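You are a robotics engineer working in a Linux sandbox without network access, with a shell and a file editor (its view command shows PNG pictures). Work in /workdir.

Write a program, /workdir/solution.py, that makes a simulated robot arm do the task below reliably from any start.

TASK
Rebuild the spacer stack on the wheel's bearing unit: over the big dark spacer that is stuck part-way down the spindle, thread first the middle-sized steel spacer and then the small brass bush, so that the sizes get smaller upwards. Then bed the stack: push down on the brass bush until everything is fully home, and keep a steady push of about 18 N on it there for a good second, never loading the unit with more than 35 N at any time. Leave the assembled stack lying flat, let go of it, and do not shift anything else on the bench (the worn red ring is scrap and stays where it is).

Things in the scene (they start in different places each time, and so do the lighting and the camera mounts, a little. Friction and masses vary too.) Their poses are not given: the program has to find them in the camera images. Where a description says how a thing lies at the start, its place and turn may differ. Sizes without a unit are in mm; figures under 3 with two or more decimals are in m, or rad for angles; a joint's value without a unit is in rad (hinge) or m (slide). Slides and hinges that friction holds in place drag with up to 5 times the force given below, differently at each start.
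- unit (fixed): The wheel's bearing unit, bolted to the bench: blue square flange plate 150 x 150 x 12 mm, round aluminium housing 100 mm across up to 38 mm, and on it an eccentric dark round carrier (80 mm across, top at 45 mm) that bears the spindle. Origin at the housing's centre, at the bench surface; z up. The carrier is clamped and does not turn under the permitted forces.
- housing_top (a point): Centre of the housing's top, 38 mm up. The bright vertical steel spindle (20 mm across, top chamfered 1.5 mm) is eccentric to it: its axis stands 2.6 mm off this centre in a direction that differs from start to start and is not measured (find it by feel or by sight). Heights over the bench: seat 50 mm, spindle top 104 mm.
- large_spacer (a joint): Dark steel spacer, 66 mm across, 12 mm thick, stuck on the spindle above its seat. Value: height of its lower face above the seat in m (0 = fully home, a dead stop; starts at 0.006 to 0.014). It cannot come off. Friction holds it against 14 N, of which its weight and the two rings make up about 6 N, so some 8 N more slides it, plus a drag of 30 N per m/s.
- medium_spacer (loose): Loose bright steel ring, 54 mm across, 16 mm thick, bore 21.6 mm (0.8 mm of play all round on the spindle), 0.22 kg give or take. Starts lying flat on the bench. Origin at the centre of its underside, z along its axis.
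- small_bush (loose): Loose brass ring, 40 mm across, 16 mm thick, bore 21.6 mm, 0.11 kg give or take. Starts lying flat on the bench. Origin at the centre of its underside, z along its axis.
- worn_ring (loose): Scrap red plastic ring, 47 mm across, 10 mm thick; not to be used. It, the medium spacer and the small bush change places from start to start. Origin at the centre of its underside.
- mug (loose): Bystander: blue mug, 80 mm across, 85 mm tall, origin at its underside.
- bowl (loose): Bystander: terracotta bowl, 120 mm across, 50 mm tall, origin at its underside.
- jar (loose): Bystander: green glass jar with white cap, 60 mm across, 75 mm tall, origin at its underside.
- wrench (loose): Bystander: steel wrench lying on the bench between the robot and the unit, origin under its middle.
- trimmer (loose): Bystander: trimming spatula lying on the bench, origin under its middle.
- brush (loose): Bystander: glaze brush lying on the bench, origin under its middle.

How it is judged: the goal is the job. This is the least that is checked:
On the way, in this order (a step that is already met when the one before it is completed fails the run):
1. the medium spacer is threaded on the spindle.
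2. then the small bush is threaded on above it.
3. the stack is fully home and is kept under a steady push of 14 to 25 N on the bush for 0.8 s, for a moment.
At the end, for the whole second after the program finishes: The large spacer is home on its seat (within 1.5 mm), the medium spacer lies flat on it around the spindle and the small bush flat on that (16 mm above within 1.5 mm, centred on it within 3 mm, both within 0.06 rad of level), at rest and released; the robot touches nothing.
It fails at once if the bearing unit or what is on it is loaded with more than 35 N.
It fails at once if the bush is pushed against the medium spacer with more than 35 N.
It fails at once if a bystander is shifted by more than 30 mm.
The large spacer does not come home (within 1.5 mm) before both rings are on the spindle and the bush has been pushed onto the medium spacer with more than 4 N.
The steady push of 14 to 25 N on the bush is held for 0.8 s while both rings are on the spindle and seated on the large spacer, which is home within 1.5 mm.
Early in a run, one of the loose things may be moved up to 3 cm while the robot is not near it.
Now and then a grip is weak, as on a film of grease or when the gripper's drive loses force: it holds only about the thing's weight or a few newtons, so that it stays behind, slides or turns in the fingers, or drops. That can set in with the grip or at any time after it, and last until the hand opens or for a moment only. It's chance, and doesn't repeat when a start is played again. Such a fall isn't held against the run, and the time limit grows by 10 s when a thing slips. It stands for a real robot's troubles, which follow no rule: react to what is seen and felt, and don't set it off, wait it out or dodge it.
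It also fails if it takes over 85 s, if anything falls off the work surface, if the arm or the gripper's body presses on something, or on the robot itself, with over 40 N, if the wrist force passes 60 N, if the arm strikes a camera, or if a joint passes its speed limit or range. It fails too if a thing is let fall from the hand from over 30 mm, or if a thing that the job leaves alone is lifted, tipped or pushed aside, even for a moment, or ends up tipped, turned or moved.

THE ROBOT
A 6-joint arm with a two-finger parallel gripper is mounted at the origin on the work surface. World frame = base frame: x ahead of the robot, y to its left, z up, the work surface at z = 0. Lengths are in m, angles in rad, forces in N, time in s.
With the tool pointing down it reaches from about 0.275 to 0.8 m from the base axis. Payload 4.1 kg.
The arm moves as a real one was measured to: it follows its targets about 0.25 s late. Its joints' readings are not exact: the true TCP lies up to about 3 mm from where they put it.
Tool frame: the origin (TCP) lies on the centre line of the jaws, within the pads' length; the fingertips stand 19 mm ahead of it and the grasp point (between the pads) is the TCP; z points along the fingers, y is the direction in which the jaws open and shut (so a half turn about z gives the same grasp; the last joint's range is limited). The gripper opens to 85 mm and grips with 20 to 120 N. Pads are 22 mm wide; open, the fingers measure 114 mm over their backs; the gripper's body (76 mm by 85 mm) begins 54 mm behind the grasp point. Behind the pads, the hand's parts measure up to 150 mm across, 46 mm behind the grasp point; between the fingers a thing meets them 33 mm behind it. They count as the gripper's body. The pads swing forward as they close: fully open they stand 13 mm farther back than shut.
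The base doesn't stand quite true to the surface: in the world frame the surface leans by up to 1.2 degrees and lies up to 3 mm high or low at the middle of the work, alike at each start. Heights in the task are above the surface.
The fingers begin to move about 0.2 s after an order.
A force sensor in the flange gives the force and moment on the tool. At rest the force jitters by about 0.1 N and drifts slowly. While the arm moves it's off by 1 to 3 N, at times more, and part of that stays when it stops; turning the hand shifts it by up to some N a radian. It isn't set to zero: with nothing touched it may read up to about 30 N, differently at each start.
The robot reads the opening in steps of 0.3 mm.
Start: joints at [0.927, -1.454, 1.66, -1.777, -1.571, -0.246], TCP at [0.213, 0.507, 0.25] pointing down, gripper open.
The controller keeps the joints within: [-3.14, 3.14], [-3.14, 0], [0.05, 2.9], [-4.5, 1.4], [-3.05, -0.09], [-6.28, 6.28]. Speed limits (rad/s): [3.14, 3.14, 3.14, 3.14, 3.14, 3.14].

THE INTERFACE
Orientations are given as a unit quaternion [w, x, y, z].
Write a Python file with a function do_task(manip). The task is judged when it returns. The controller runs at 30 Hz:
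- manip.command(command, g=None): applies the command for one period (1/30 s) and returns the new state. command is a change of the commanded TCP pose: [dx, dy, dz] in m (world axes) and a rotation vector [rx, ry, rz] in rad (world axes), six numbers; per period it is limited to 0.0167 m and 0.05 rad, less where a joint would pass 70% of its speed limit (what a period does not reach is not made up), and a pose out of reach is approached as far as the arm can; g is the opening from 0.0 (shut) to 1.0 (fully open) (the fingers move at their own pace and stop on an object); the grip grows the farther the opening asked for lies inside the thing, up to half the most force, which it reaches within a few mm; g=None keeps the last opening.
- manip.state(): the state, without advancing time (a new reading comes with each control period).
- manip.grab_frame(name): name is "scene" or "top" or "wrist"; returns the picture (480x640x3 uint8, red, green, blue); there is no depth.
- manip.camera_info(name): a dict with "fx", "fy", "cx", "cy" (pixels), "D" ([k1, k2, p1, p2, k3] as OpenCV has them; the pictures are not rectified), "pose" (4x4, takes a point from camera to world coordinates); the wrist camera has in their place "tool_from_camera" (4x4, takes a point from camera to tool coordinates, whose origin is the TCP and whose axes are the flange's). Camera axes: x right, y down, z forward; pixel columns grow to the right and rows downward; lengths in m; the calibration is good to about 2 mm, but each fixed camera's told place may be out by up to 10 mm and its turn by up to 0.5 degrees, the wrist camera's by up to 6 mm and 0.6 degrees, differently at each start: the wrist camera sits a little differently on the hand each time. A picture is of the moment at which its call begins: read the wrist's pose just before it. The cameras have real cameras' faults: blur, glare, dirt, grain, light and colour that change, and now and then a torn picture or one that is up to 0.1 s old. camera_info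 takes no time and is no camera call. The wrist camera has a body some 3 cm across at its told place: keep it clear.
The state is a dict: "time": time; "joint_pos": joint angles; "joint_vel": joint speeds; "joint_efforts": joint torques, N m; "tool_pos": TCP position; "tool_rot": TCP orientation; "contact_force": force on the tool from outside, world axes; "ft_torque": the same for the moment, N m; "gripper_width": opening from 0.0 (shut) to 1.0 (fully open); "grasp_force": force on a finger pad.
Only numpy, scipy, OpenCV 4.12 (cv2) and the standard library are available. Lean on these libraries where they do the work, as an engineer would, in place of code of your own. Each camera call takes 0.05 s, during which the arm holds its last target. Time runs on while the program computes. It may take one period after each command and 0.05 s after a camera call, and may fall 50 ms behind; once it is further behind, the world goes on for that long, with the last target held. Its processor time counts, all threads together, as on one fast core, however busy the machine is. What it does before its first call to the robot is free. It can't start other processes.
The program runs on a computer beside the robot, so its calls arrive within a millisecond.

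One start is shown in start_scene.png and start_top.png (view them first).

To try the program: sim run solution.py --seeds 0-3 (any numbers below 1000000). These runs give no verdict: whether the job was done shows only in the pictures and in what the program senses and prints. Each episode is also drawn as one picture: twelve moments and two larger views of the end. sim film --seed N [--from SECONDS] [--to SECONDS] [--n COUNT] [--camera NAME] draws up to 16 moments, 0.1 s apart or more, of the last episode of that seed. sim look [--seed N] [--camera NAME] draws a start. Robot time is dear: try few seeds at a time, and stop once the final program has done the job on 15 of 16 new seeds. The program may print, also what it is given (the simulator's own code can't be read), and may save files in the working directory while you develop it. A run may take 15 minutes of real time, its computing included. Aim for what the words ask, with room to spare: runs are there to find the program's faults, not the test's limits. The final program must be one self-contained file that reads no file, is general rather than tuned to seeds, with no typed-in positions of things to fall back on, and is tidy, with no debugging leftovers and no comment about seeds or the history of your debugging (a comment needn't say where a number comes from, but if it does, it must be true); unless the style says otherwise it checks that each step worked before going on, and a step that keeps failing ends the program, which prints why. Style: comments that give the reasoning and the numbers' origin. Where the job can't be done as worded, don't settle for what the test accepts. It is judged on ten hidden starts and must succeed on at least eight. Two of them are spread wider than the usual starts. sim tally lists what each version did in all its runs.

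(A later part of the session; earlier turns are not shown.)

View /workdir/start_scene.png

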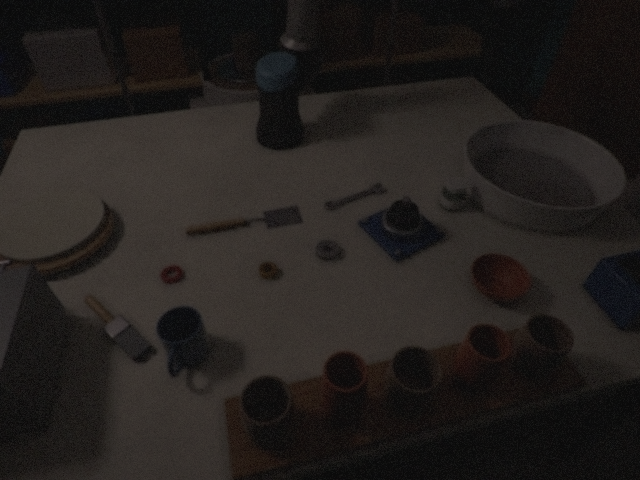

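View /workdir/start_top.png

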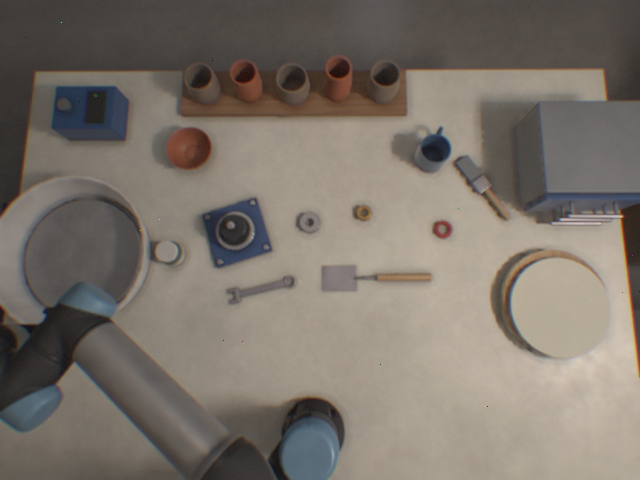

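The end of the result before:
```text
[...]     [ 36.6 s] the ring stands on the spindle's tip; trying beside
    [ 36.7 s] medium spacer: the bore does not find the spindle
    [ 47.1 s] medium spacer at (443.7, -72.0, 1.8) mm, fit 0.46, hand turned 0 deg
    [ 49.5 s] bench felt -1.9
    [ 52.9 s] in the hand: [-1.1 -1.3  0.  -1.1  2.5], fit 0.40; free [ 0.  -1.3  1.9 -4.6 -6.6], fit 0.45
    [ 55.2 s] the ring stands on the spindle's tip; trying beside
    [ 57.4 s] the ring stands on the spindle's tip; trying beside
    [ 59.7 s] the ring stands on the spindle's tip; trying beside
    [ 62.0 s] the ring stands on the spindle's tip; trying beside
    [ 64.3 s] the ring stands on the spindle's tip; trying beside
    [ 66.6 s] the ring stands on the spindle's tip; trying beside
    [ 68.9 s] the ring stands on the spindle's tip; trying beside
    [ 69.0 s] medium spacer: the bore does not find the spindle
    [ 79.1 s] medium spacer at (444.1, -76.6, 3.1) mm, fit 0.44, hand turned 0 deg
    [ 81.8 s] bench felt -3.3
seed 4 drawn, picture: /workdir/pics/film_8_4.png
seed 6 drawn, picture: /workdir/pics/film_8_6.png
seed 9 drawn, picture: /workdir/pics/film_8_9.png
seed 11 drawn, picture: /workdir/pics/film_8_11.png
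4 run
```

```bash
cd /workdir; ls -t d | head; cat > t4.py <<'E'
from dv import *
import sys,glob,os
fs=sorted(glob.glob('d/r_*'),key=os.path.getmtime)[1:]
out=[]
for f in fs:
    o,vs=load(f); sp=o['spindle']; print(f,sp,[ (round(v.t,1),v.held) for v in vs])
    for v in vs[1:5]:
        a=S.unit_outline(sp,sp,v.eye); out.append(draw(v,a[0][96:][a[2][96:]][::2],65,3))
sheet(out,4)
E
python3 t4.py
```

View /workdir/m.png

View /workdir/pics/film_8_11.png

```text
r_2208242.pkl
r_2208074.pkl
r_2208035.pkl
r_2204998.pkl
p1.pkl
p0_1799219897.277.pkl
p0_1799219896.382.pkl
d/r_2208035.pkl [ 0.64 -0.    0.1 ] [(0.0, None), (3.8, None), (6.2, None), (7.3, None), (8.3, None), (14.5, None), (16.4, None), (22.1, 'medium spacer'), (32.7, None), (34.3, None), (36.2, None), (41.4, 'small bush'), (51.6, None)]
d/r_2208074.pkl [0.65 0.05 0.1 ] [(0.0, None), (3.6, None), (6.0, None), (7.1, None), (8.2, None), (14.3, None), (17.4, None), (23.9, 'medium spacer'), (34.5, None), (36.1, None), (38.8, None), (44.7, 'small bush'), (54.6, None)]
d/r_2208242.pkl [0.56 0.05 0.1 ] [(0.0, None), (3.4, None), (5.8, None), (6.9, None), (7.9, None), (12.4, None), (14.3, None), (20.2, None), (22.2, None), (27.6, 'medium spacer'), (38.7, None), (41.2, None), (43.1, None), (49.6, 'small bush'), (60.3, None)]
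```

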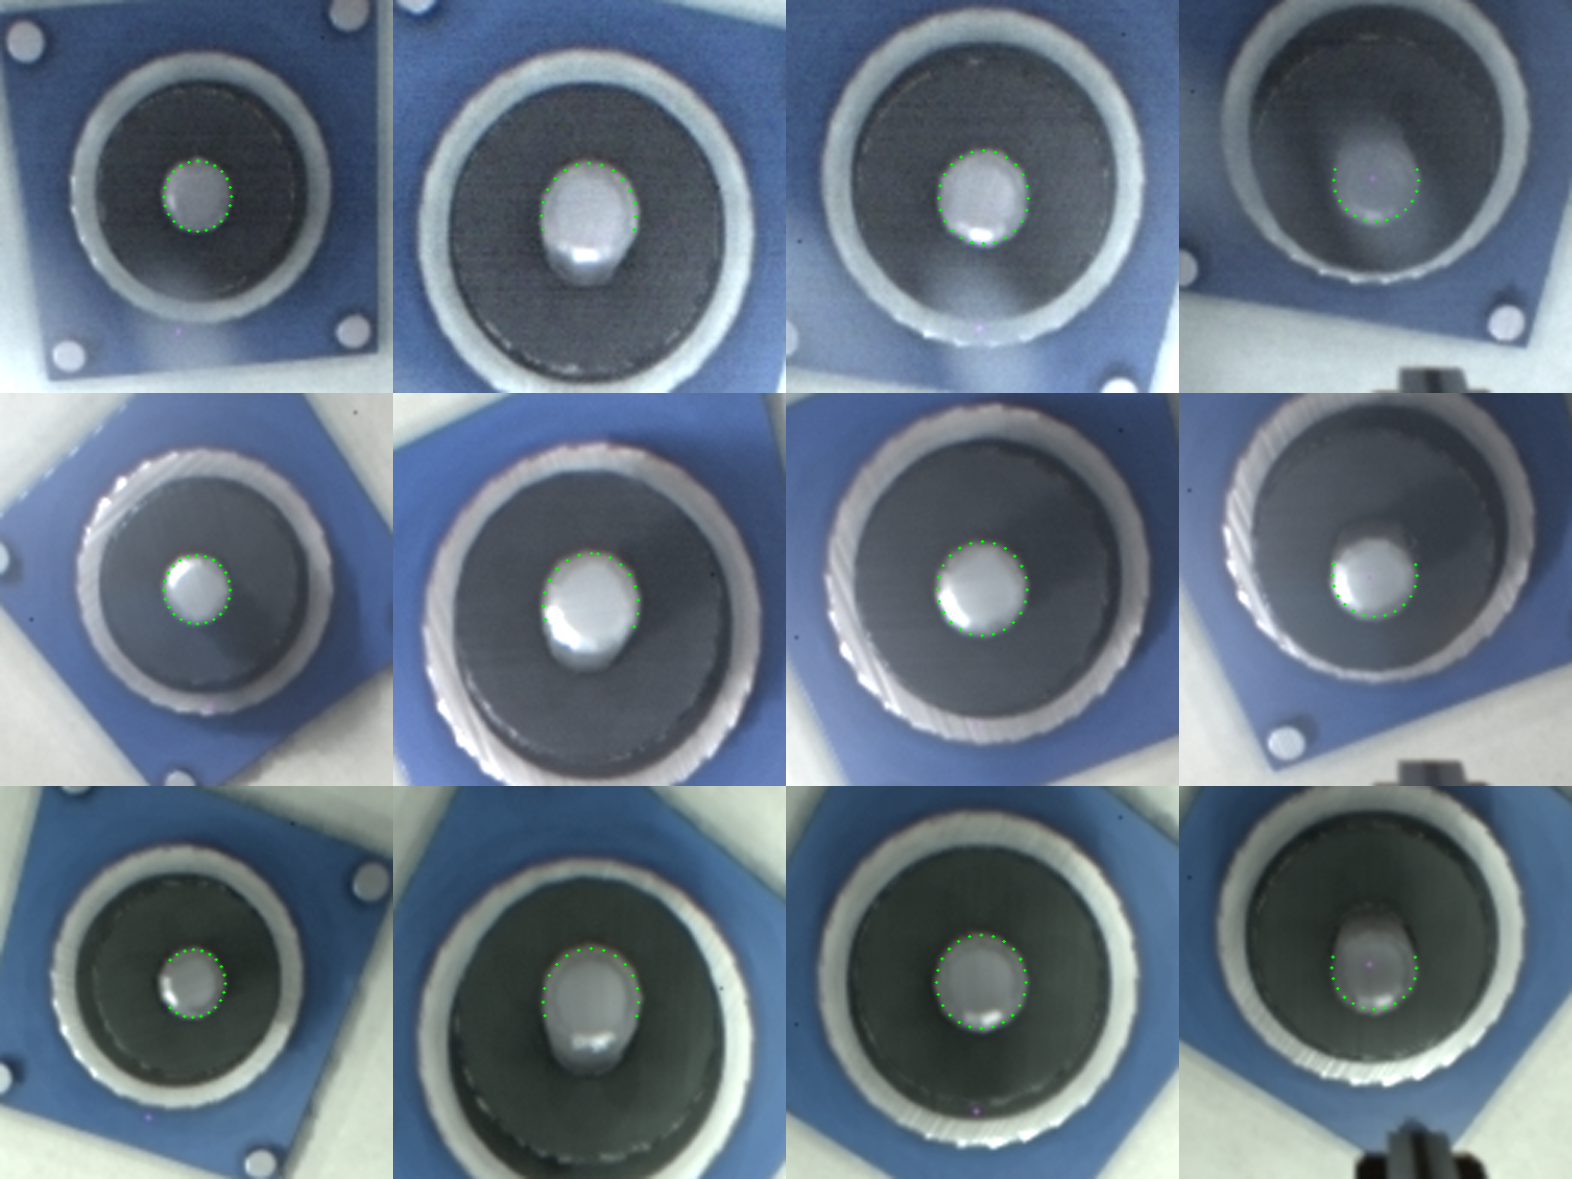

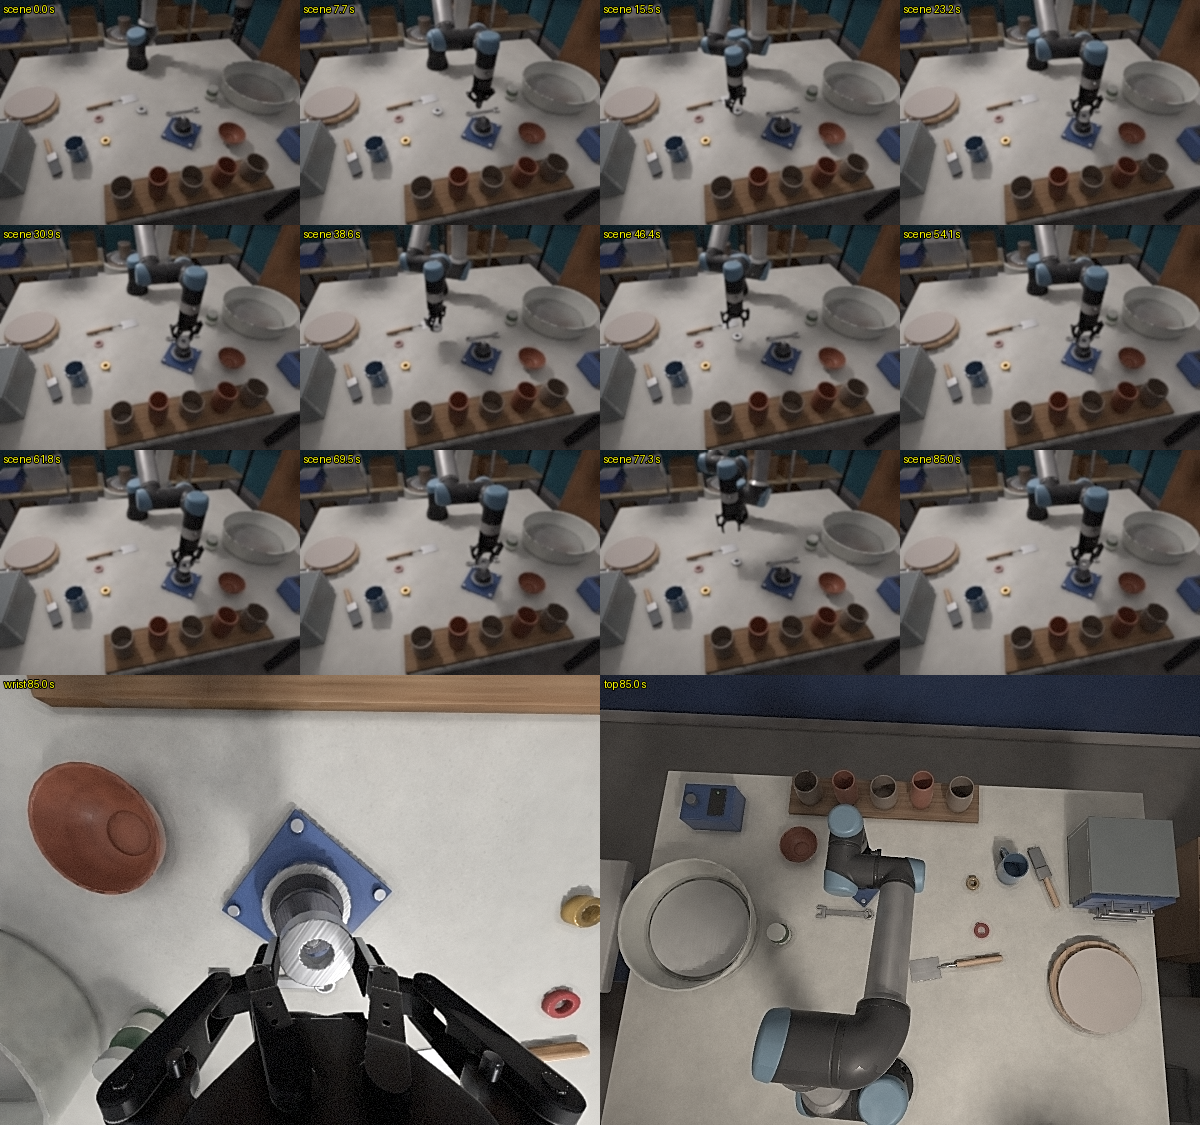

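```bash
cd /workdir; cat > hook_survey.py <<'E'
def _run(self):
    self.survey(self.overview([SPACER,BUSH]))
Job.run=_run
E
cat solution.py harness.py hook_survey.py > dev.py; sim run dev.py --seeds 11,32,39,41 | grep -v peaks; sed -i 's/\[1:\]$/[4:]/' t4.py; python3 t4.py
```

View /workdir/m.png

```text
seed 11: ran (12.14 s, 0.53 s of it while the program computed)
  printed:
    [ 10.8 s] spindle top at (615.4, 110.7, 105.2) mm, fit 0.40
    /workdir/d/r_2208702.pkl mount [ 4.  -2.2 -2.8]
seed 32: ran (12.22 s, 0.53 s of it while the program computed)
  printed:
    [ 10.9 s] spindle top at (554.6, 224.2, 106.0) mm, fit 0.78
    /workdir/d/r_2208715.pkl mount [-0.5 -1.8  0.3]
seed 39: ran (11.63 s, 0.52 s of it while the program computed)
  printed:
    [ 10.3 s] spindle top at (456.9, 245.5, 106.0) mm, fit 0.80
    /workdir/d/r_2208713.pkl mount [-2.1 -4.7 -2. ]
seed 41: ran (12.57 s, 0.53 s of it while the program computed)
  printed:
    [ 11.3 s] spindle top at (657.6, 252.6, 106.4) mm, fit 0.77
    /workdir/d/r_2208722.pkl mount [-3.3 -2.   1.4]
seed 11 drawn, picture: /workdir/pics/film_12_11.png
seed 32 drawn, picture: /workdir/pics/film_12_32.png
seed 39 drawn, picture: /workdir/pics/film_12_39.png
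seed 41 drawn, picture: /workdir/pics/film_12_41.png
4 run
d/r_2208702.pkl [0.62 0.11 0.11] [(0.0, None), (3.3, None), (5.7, None), (6.8, None), (7.9, None)]
d/r_2208713.pkl [0.46 0.25 0.11] [(0.0, None), (2.6, None), (5.0, None), (6.1, None), (7.2, None)]
d/r_2208715.pkl [0.55 0.22 0.11] [(0.0, None), (2.9, None), (5.3, None), (6.4, None), (7.4, None)]
d/r_2208722.pkl [0.66 0.25 0.11] [(0.0, None), (3.1, None), (5.5, None), (6.6, None), (7.6, None)]
```

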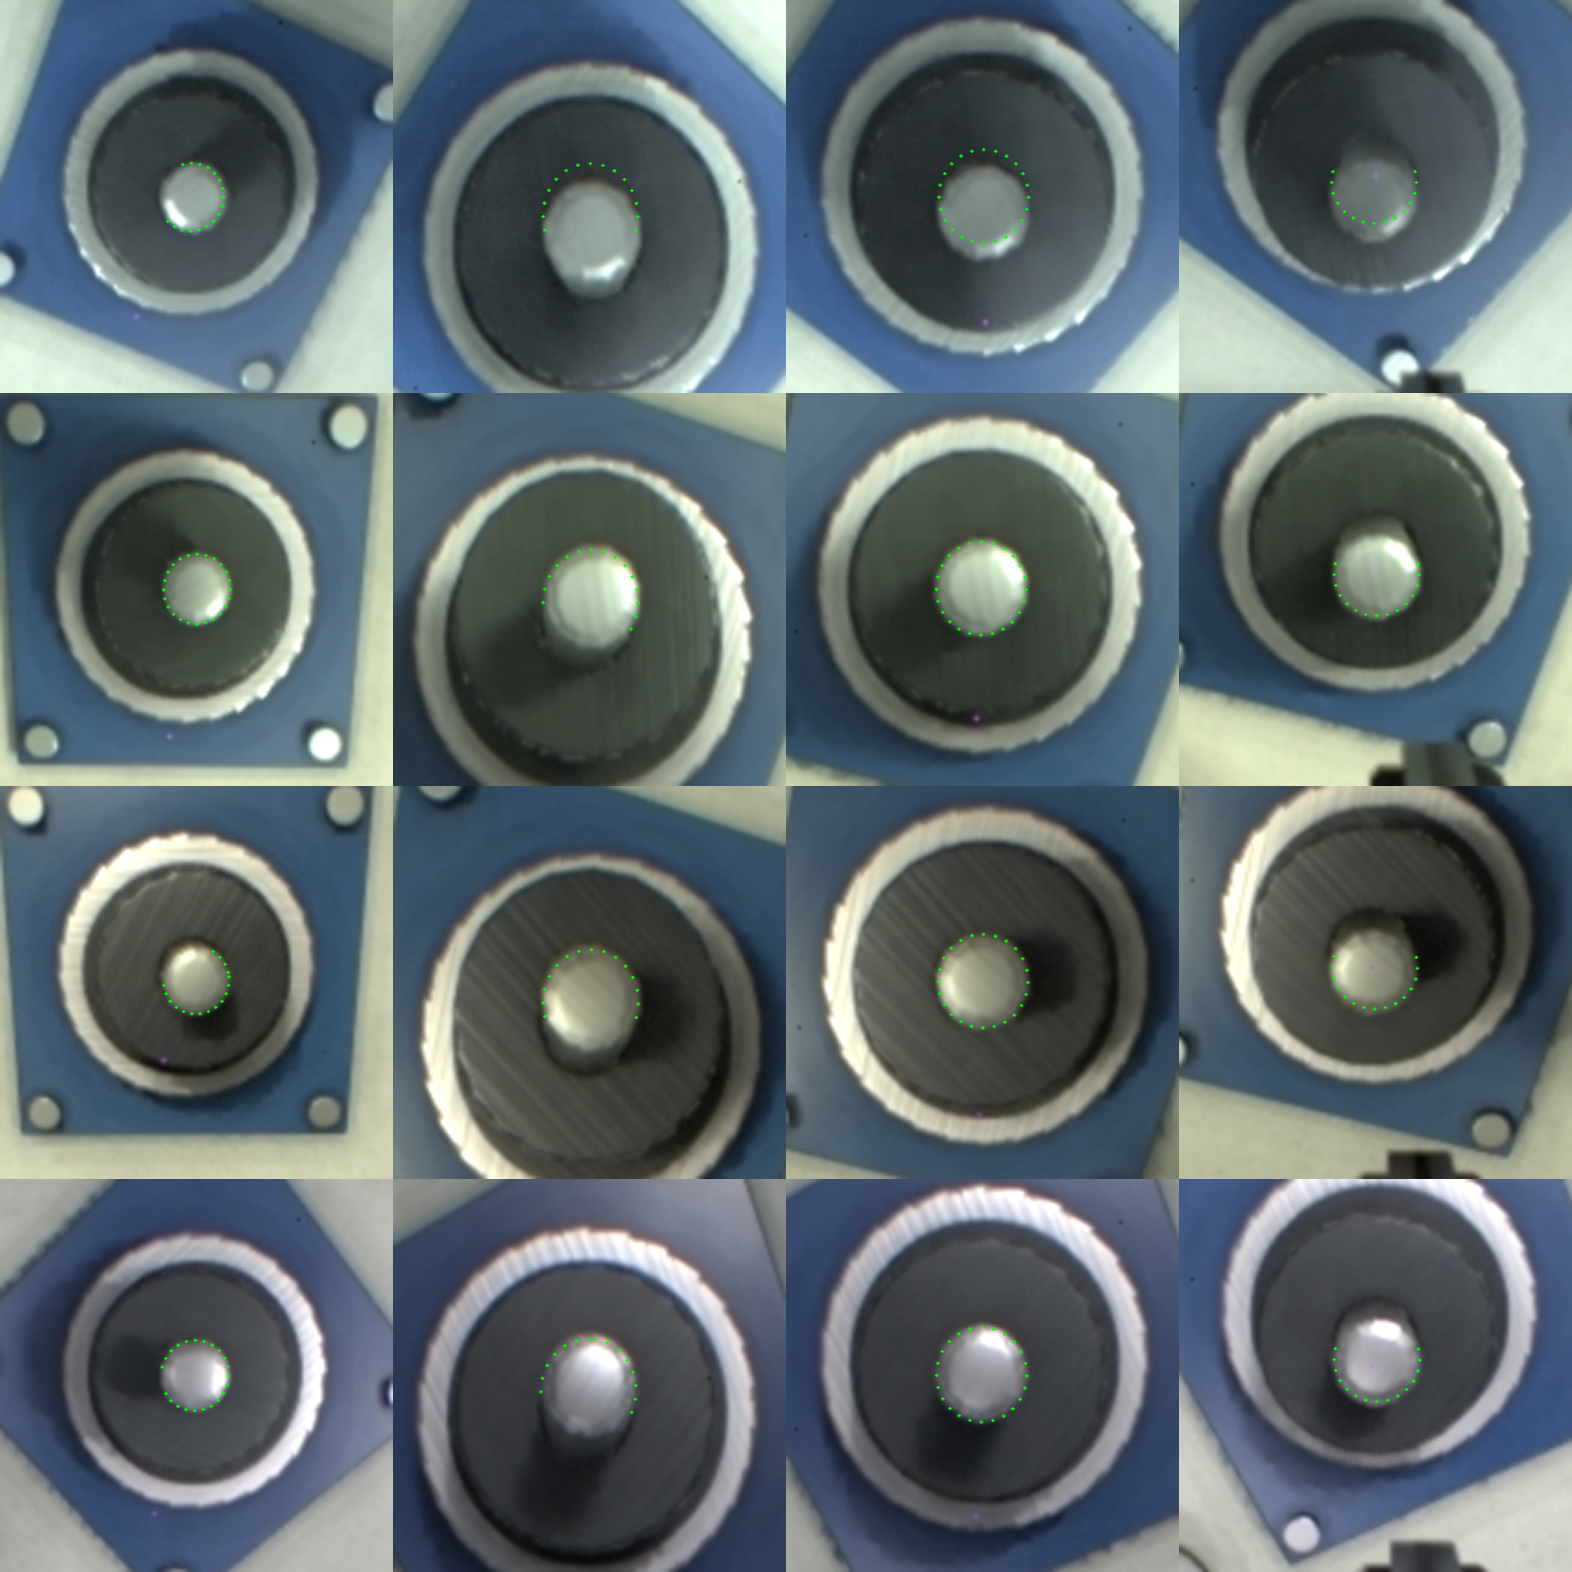

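```bash
cd /workdir; cat > t5.py <<'E'
from dv import *
import sys,glob,os
from solution import *
fs=sorted(glob.glob('d/r_*'),key=os.path.getmtime)
for f in fs:
    o,vs=load(f); sp=o['spindle']; V=vs[1:5]; M=o['mount']
    if '8702' in f: continue
    h=spot_unit(V[2],sp,.11,.001)
    def mount(x): return pose_matrix(Rotation.from_rotvec(x[7:10]), [*x[5:7], 0.0]) @ M
    def ol(x,v):
        v.pose=v.tool@mount(x); p,t,s=unit_outline(x[:3],x[3:5],v.eye)
        for k in range(3): p[48*k:48*k+48]+=x[10+k]*RADIAL
        p[:48,2]+=x[13]-(x[2]-sp[2]); p[48:96,2]+=x[14]-(x[2]-sp[2])
        return p,t,s
    x,q=fit_outline(V,ol,np.r_[sp,h[:2],np.zeros(10)],[.01]*5+[.003]*2+[.005]*3+[.002]*3+[.01]*2,(3,2,1.5,1.5,1.5))
    print(f,'dsp',(x[:3]-sp)*1e3,'ecc',(x[:2]-x[3:5])*1e3,'dm',x[5:10]*1e3,'dr',x[10:13]*1e3,'dz',x[13:]*1e3,round(q,2))
    told=vs[1].info['tool_from_camera']; print('     rot deg',np.degrees(Rotation.from_matrix(M[:3,:3]@told[:3,:3].T).as_rotvec()))
E
python3 t5.py
```

```text
d/r_2204998.pkl dsp [-0.02  0.13  4.7 ] ecc [ 2.38 -0.56] dm [ 0.09  0.26 -0.03 -0.52 -4.58] dr [-0.47 -0.21 -0.37] dz [1.2  2.99] 0.79
     rot deg [ 0.21 -0.06 -0.49]
d/r_2208035.pkl dsp [-0.3   0.17  2.09] ecc [-2.86  0.04] dm [-0.1  -0.11 -1.53  1.22 -2.55] dr [-0.24 -0.13  0.1 ] dz [0.32 1.7 ] 0.81
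     rot deg [-0.03  0.2  -0.25]
d/r_2208074.pkl dsp [0.11 0.02 3.69] ecc [-0.7   1.82] dm [ 0.28  0.15  0.   -1.81 -1.92] dr [-0.42 -0.05 -0.41] dz [0.95 1.75] 0.8
     rot deg [ 0.1  -0.2  -0.35]
d/r_2208242.pkl dsp [-0.33  0.1   2.76] ecc [ 2.33 -0.67] dm [-0.18 -0.03 -1.03  1.52 -1.67] dr [-0.44 -0.28  0.12] dz [1.06 2.28] 0.83
     rot deg [-0.03  0.12 -0.11]
d/r_2208713.pkl dsp [-0.15  0.    4.04] ecc [ 2.3  -0.28] dm [-0.17  0.07 -0.06  1.5  -1.23] dr [-0.21 -0.06 -0.27] dz [0.3  1.19] 0.84
     rot deg [-0.06  0.15 -0.26]
d/r_2208715.pkl dsp [-0.14  0.3   3.97] ecc [1.52 1.17] dm [-0.   -0.02 -1.52  0.73 -3.84] dr [-0.62 -0.04 -0.3 ] dz [1.91 1.66] 0.83
     rot deg [-0.06 -0.01 -0.58]
d/r_2208722.pkl dsp [-0.28 -0.01  5.02] ecc [-2.62  0.72] dm [-0.29  0.2   1.2   2.37 -1.81] dr [-0.34 -0.2  -0.42] dz [0.92 3.23] 0.84
     rot deg [ 0.1   0.29 -0.3 ]
```

```bash
cd /workdir; python3 - <<'E'
s=open('solution.py').read()
def rep(a,b):
    global s
    assert s.count(a)==1,a
    s=s.replace(a,b)
def between(a,b,new):
    global s
    i=s.index(a); j=s.index(b,i) if b else len(s)
    s=s[:i]+new+s[j:]
rep('''            (spindle - CHAMFER * UP, SPINDLE_R)]
    points = np.concatenate([centre + radius * RADIAL for centre, radius in rims])
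''','''            (spindle, SPINDLE_R)]
    # Triangulated in seven starts, the rounded rims showed some 0.3 mm inside their nominal size.
    points = np.concatenate([centre + (radius - 0.0003) * RADIAL for centre, radius in rims])
''')
rep("SPINDLE_R, SPINDLE_Z, CHAMFER = 0.010, 0.104, 0.0015","SPINDLE_R, SPINDLE_Z = 0.010, 0.104")
between("def fit_unit","def grasp_yaw",'''def fit_unit(views, told_mount, near):
    """Fit the spindle's top and the camera's mount to wrist views of the unit.

    The first two views are from nearly straight above, with different turns of the hand.
    The mount's height along the hand cannot be told from the unit's height, and stays as told.
    """
    def mount(values):
        return pose_matrix(Rotation.from_rotvec(values[7:]), [*values[5:7], 0.0]) @ told_mount

    def outline(values, view):
        view.pose = view.tool @ mount(values)
        return unit_outline(values[:3], values[3:5], view.eye)

    # The edge fit needs a start within a few pixels. The camera's offset turns with the hand
    # and the housing does not, so the two places where it seems to be give both.
    for view in views[:2]:
        view.pose = view.tool @ told_mount
    seems = [spot_unit(view, near, 0.11, 0.001)[:2] for view in views[:2]]
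    turns = [view.tool[:2, :2] for view in views[:2]]
    offset = np.linalg.solve(turns[0] - turns[1], seems[1] - seems[0])
    housing = seems[1] + turns[1] @ offset
    # The mount's spreads are about half of the task's bounds of 6 mm and 0.6 degrees.
    values, quality = fit_outline(views, outline, np.r_[housing, SPINDLE_Z, housing, offset, 0, 0, 0],
                                  [0.01] * 5 + [0.003] * 2 + [0.005] * 3, (7, 6, 4, 3, 2, 1.5, 1.5))
    return values[:3], mount(values), quality


''')
between("    def survey(","        # The camera's height may",'''    def survey(self, unit):
        """Find the spindle and calibrate the wrist camera on the unit."""
        arm, told = self.arm, self.mount
        for _ in range(3):
            # A view with the hand turned shows the camera's offset from the hand's axis, ...
            views = [self.look_down_on(unit, 0.20, yaw=1.3)]
            unit = spot_unit(views[0], unit, 0.11, 0.001)
            # ... and views shifted along a line, lower down, show how it is turned.
            views += [self.look_down_on(unit + shift * heading(0), 0.145, opening=0.0)
                      for shift in (0.0, -0.03, 0.035)]
            spindle, mount, quality = fit_unit(views, told, unit)
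            if quality > 0.55:      # right fits gave over 0.7 in trials, a wrong one 0.4
                break
        else:
            raise Failure("the wrist camera cannot make out the spindle")
        self.mount = mount

''')
open('solution.py','w').write(s)
E
cat > t6.py <<'E'
from dv import *
import sys,glob,os
from solution import *
truth={'8242':[(-1.31,.03),(-1.05,.01)],'8035':[(-1.66,.19),(-.9,.16)],'8074':[(-.63,.05),(-.27,-.04)]}
for f in sorted(glob.glob('d/r_*'),key=os.path.getmtime):
    o,vs=load(f); sp0=o['spindle']; V=[vs[i] for i in (1,3,2,4)]; told=V[0].info['tool_from_camera']
    sp,M,q=fit_unit(V,told,sp0); dz=sp0[2]-sp[2]; sp[2]+=dz; M[2,3]-=dz
    print(f,(sp-sp0)*1e3,(M-o['mount'])[:3,3]*1e3,np.degrees(Rotation.from_matrix(M[:3,:3]@told[:3,:3].T).as_rotvec()),round(q,2))
    if f[-8:-4] in truth:
        for ring,t in zip((SPACER,BUSH),truth[f[-8:-4]]):
            v=[v for v in vs if v.held==ring.name][0]; v.pose=v.tool@M
            st=np.r_[v.tool[:3,3]-(TIP_GAP+tip_reach(2*ring.radius-.003))*UP,0,0]
            for hh in (.0002,.005):
                p,q=fit_ring([v],ring,st,height=hh,jaws=v.tool[:3,1]); aim=sp-(p[:3]-v.tool[:3,3])
                print('    err',np.array(t)+(sp0-aim)[:2]*1e3,(p-st)*1e3,round(q,2))
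E
python3 t6.py
```

```text
d/r_2204998.pkl [-0.    0.16  0.  ] [ 0.08 -0.4   1.42] [ 0.13 -0.08 -0.51] 0.75
d/r_2208035.pkl [-0.08  0.06  0.  ] [ 0.02 -0.08  1.35] [-0.04  0.21 -0.24] 0.76
    err [-0.41  0.1 ] [ 1.18 -0.02 -0.05  0.92 -2.86] 0.53
    err [-0.76  0.05] [ 0.82 -0.08 -0.68  0.18 -0.01] 0.54
    err [-0.63  0.09] [ 0.19 -0.01 -0.02  1.38 -6.65] 0.58
    err [-1.09  0.03] [-0.27 -0.07 -0.77  0.97 -4.31] 0.59
d/r_2208074.pkl [-0.03  0.11  0.  ] [-0.05 -0.17  1.29] [ 0.08 -0.17 -0.3 ] 0.77
    err [-0.97  0.27] [-0.37  0.34  0.   -0.85 -3.96] 0.58
    err [-0.97  0.28] [-0.37  0.34  0.01 -0.66 -3.93] 0.58
    err [-0.97  0.14] [-0.72  0.3   0.   -0.53 -1.49] 0.56
    err [-0.81  0.18] [-0.57  0.34  0.25 -0.39 -1.82] 0.56
d/r_2208242.pkl [-0.09 -0.01  0.  ] [-0.21 -0.05  1.47] [-0.05  0.16 -0.1 ] 0.75
    err [-0.78  0.09] [ 0.43  0.05  0.    1.01 -1.68] 0.49
    err [-0.59  0.06] [ 0.63  0.01  0.42  1.55 -1.89] 0.5
    err [-1.02 -0.11] [-0.06 -0.13 -0.03  0.86 -4.79] 0.56
    err [-1.34 -0.17] [-0.38 -0.19 -0.64  0.66 -2.56] 0.57
d/r_2208702.pkl [-1.59  3.09  0.  ] [ 0.71 -1.42  0.62] [ 0.26  0.17 -0.25] 0.79
d/r_2208713.pkl [-0.07 -0.03  0.  ] [-0.08 -0.06  1.52] [-0.09  0.17 -0.25] 0.81
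d/r_2208715.pkl [-0.1  0.1  0. ] [ 0.04 -0.04  1.42] [-0.07 -0.03 -0.54] 0.79
d/r_2208722.pkl [-0.07 -0.05  0.  ] [-0.25  0.08  1.57] [ 0.11  0.34 -0.28] 0.79
```

```bash
cd /workdir; cp solution.py s0.py; for v in "0.0003 0.0003" "0.0002 0" "0.0003 0" "0 0.0005"; do set -- $v; sed "s/^BEVEL = 0.001/BEVEL = $2/; s/for radius in (ring.radius, BORE)\]/for radius in (ring.radius - $1, BORE + $1)]/" s0.py > solution.py; echo $v; python3 t6.py | grep err | paste - -; done; cp s0.py solution.py
```

```text
0.0003 0.0003
    err [-0.35  0.08] [ 1.23 -0.05 -0.02  1.92 -0.8 ] 0.54	    err [-0.39  0.05] [ 1.2  -0.08 -0.03  1.84 -0.66] 0.53
    err [-0.48  0.04] [ 0.35 -0.05 -0.04  2.78 -1.71] 0.6	    err [-1.21 -0.06] [-0.39 -0.16 -1.21  1.95  1.2 ] 0.63
    err [-0.82  0.41] [-0.21  0.48 -0.03 -2.6  -2.31] 0.66	    err [-1.04  0.37] [-0.44  0.44 -0.41 -2.41 -0.58] 0.66
    err [-0.81  0.21] [-0.57  0.36 -0.01 -0.49  1.5 ] 0.64	    err [-1.11  0.16] [-0.86  0.32 -0.49 -0.64  2.1 ] 0.66
    err [-0.81 -0.  ] [ 0.4  -0.04  0.05  0.22  0.78] 0.53	    err [0.03 0.04] [ 1.25 -0.01  1.67  0.87 -2.72] 0.58
    err [-1.14 -0.23] [-0.18 -0.26  0.    1.22 -7.62] 0.51	    err [-0.87 -0.23] [ 0.09 -0.26  0.44  1.59 -6.74] 0.51
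0.0002 0
    err [-0.56 -0.02] [ 1.03 -0.15 -0.01  2.6   2.45] 0.46	    err [-0.61 -0.05] [ 0.97 -0.18 -0.1   2.89  3.12] 0.47
    err [-0.55  0.07] [ 0.28 -0.03 -0.04  1.56  2.56] 0.56	    err [-1.48 -0.07] [-0.66 -0.17 -1.69  1.39  5.65] 0.6
    err [-0.8   0.43] [-0.2   0.5  -0.07 -1.98 -0.73] 0.58	    err [-1.52  0.24] [-0.91  0.3  -1.3  -1.68  1.94] 0.61
    err [-0.74  0.24] [-0.5   0.4  -0.03 -1.39  2.31] 0.58	    err [-1.4   0.12] [-1.16  0.27 -1.11 -1.16  4.19] 0.6
    err [-1.01  0.08] [ 0.21  0.04  0.04 -2.17  0.83] 0.49	    err [-0.41  0.13] [ 0.81  0.08  1.17 -0.74 -0.13] 0.51
    err [-1.21 -0.21] [-0.26 -0.23  0.    0.71 -3.45] 0.48	    err [-1.14 -0.19] [-0.18 -0.21  0.13  0.21 -3.8 ] 0.49
0.0003 0
    err [-0.44  0.04] [ 1.14 -0.09 -0.    1.7   2.29] 0.5	    err [-0.44  0.05] [ 1.15 -0.08 -0.01  1.84  2.21] 0.5
    err [-0.47  0.05] [ 0.36 -0.04 -0.04  2.48  1.64] 0.57	    err [-1.43 -0.08] [-0.61 -0.18 -1.63  2.06  4.75] 0.61
    err [-0.74  0.44] [-0.14  0.51 -0.06 -2.52 -1.22] 0.62	    err [-1.34  0.32] [-0.74  0.38 -1.05 -2.    1.95] 0.64
    err [-0.73  0.24] [-0.49  0.39 -0.03 -0.63  2.49] 0.62	    err [-1.32  0.14] [-1.07  0.3  -0.98 -0.78  4.09] 0.63
    err [-0.94  0.08] [ 0.27  0.03  0.04 -2.51  0.06] 0.53	    err [-0.21  0.11] [ 1.01  0.07  1.38 -0.39 -1.07] 0.57
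    err [-1.18 -0.2 ] [-0.22 -0.22  0.    0.67 -6.57] 0.51	    err [-1.26 -0.18] [-0.3  -0.2  -0.12 -0.37 -7.36] 0.5
0 0.0005
    err [-0.54 -0.01] [ 1.04 -0.14 -0.05  2.29 -0.43] 0.45	    err [-1.11 -0.1 ] [ 0.47 -0.22 -1.23  1.84  3.93] 0.5
    err [-0.64  0.09] [ 0.19 -0.01 -0.03  1.1  -1.44] 0.56	    err [-1.44  0.01] [-0.61 -0.09 -1.41  0.69  1.69] 0.58
    err [-1.01  0.27] [-0.4   0.33 -0.04 -1.46 -2.56] 0.56	    err [-1.49  0.16] [-0.89  0.22 -0.95 -1.16 -0.19] 0.57
    err [-0.95  0.12] [-0.71  0.28 -0.02 -1.5   1.16] 0.54	    err [-1.35  0.05] [-1.11  0.2  -0.69 -1.54  1.86] 0.54
    err [-0.93  0.08] [ 0.29  0.04  0.   -1.46  2.13] 0.47	    err [-0.75  0.08] [ 0.46  0.04  0.39 -1.09  1.51] 0.47
    err [-1.11 -0.16] [-0.15 -0.19 -0.03  0.07 -1.74] 0.52	    err [-1.71 -0.23] [-0.76 -0.25 -1.2  -1.38  1.  ] 0.56
```

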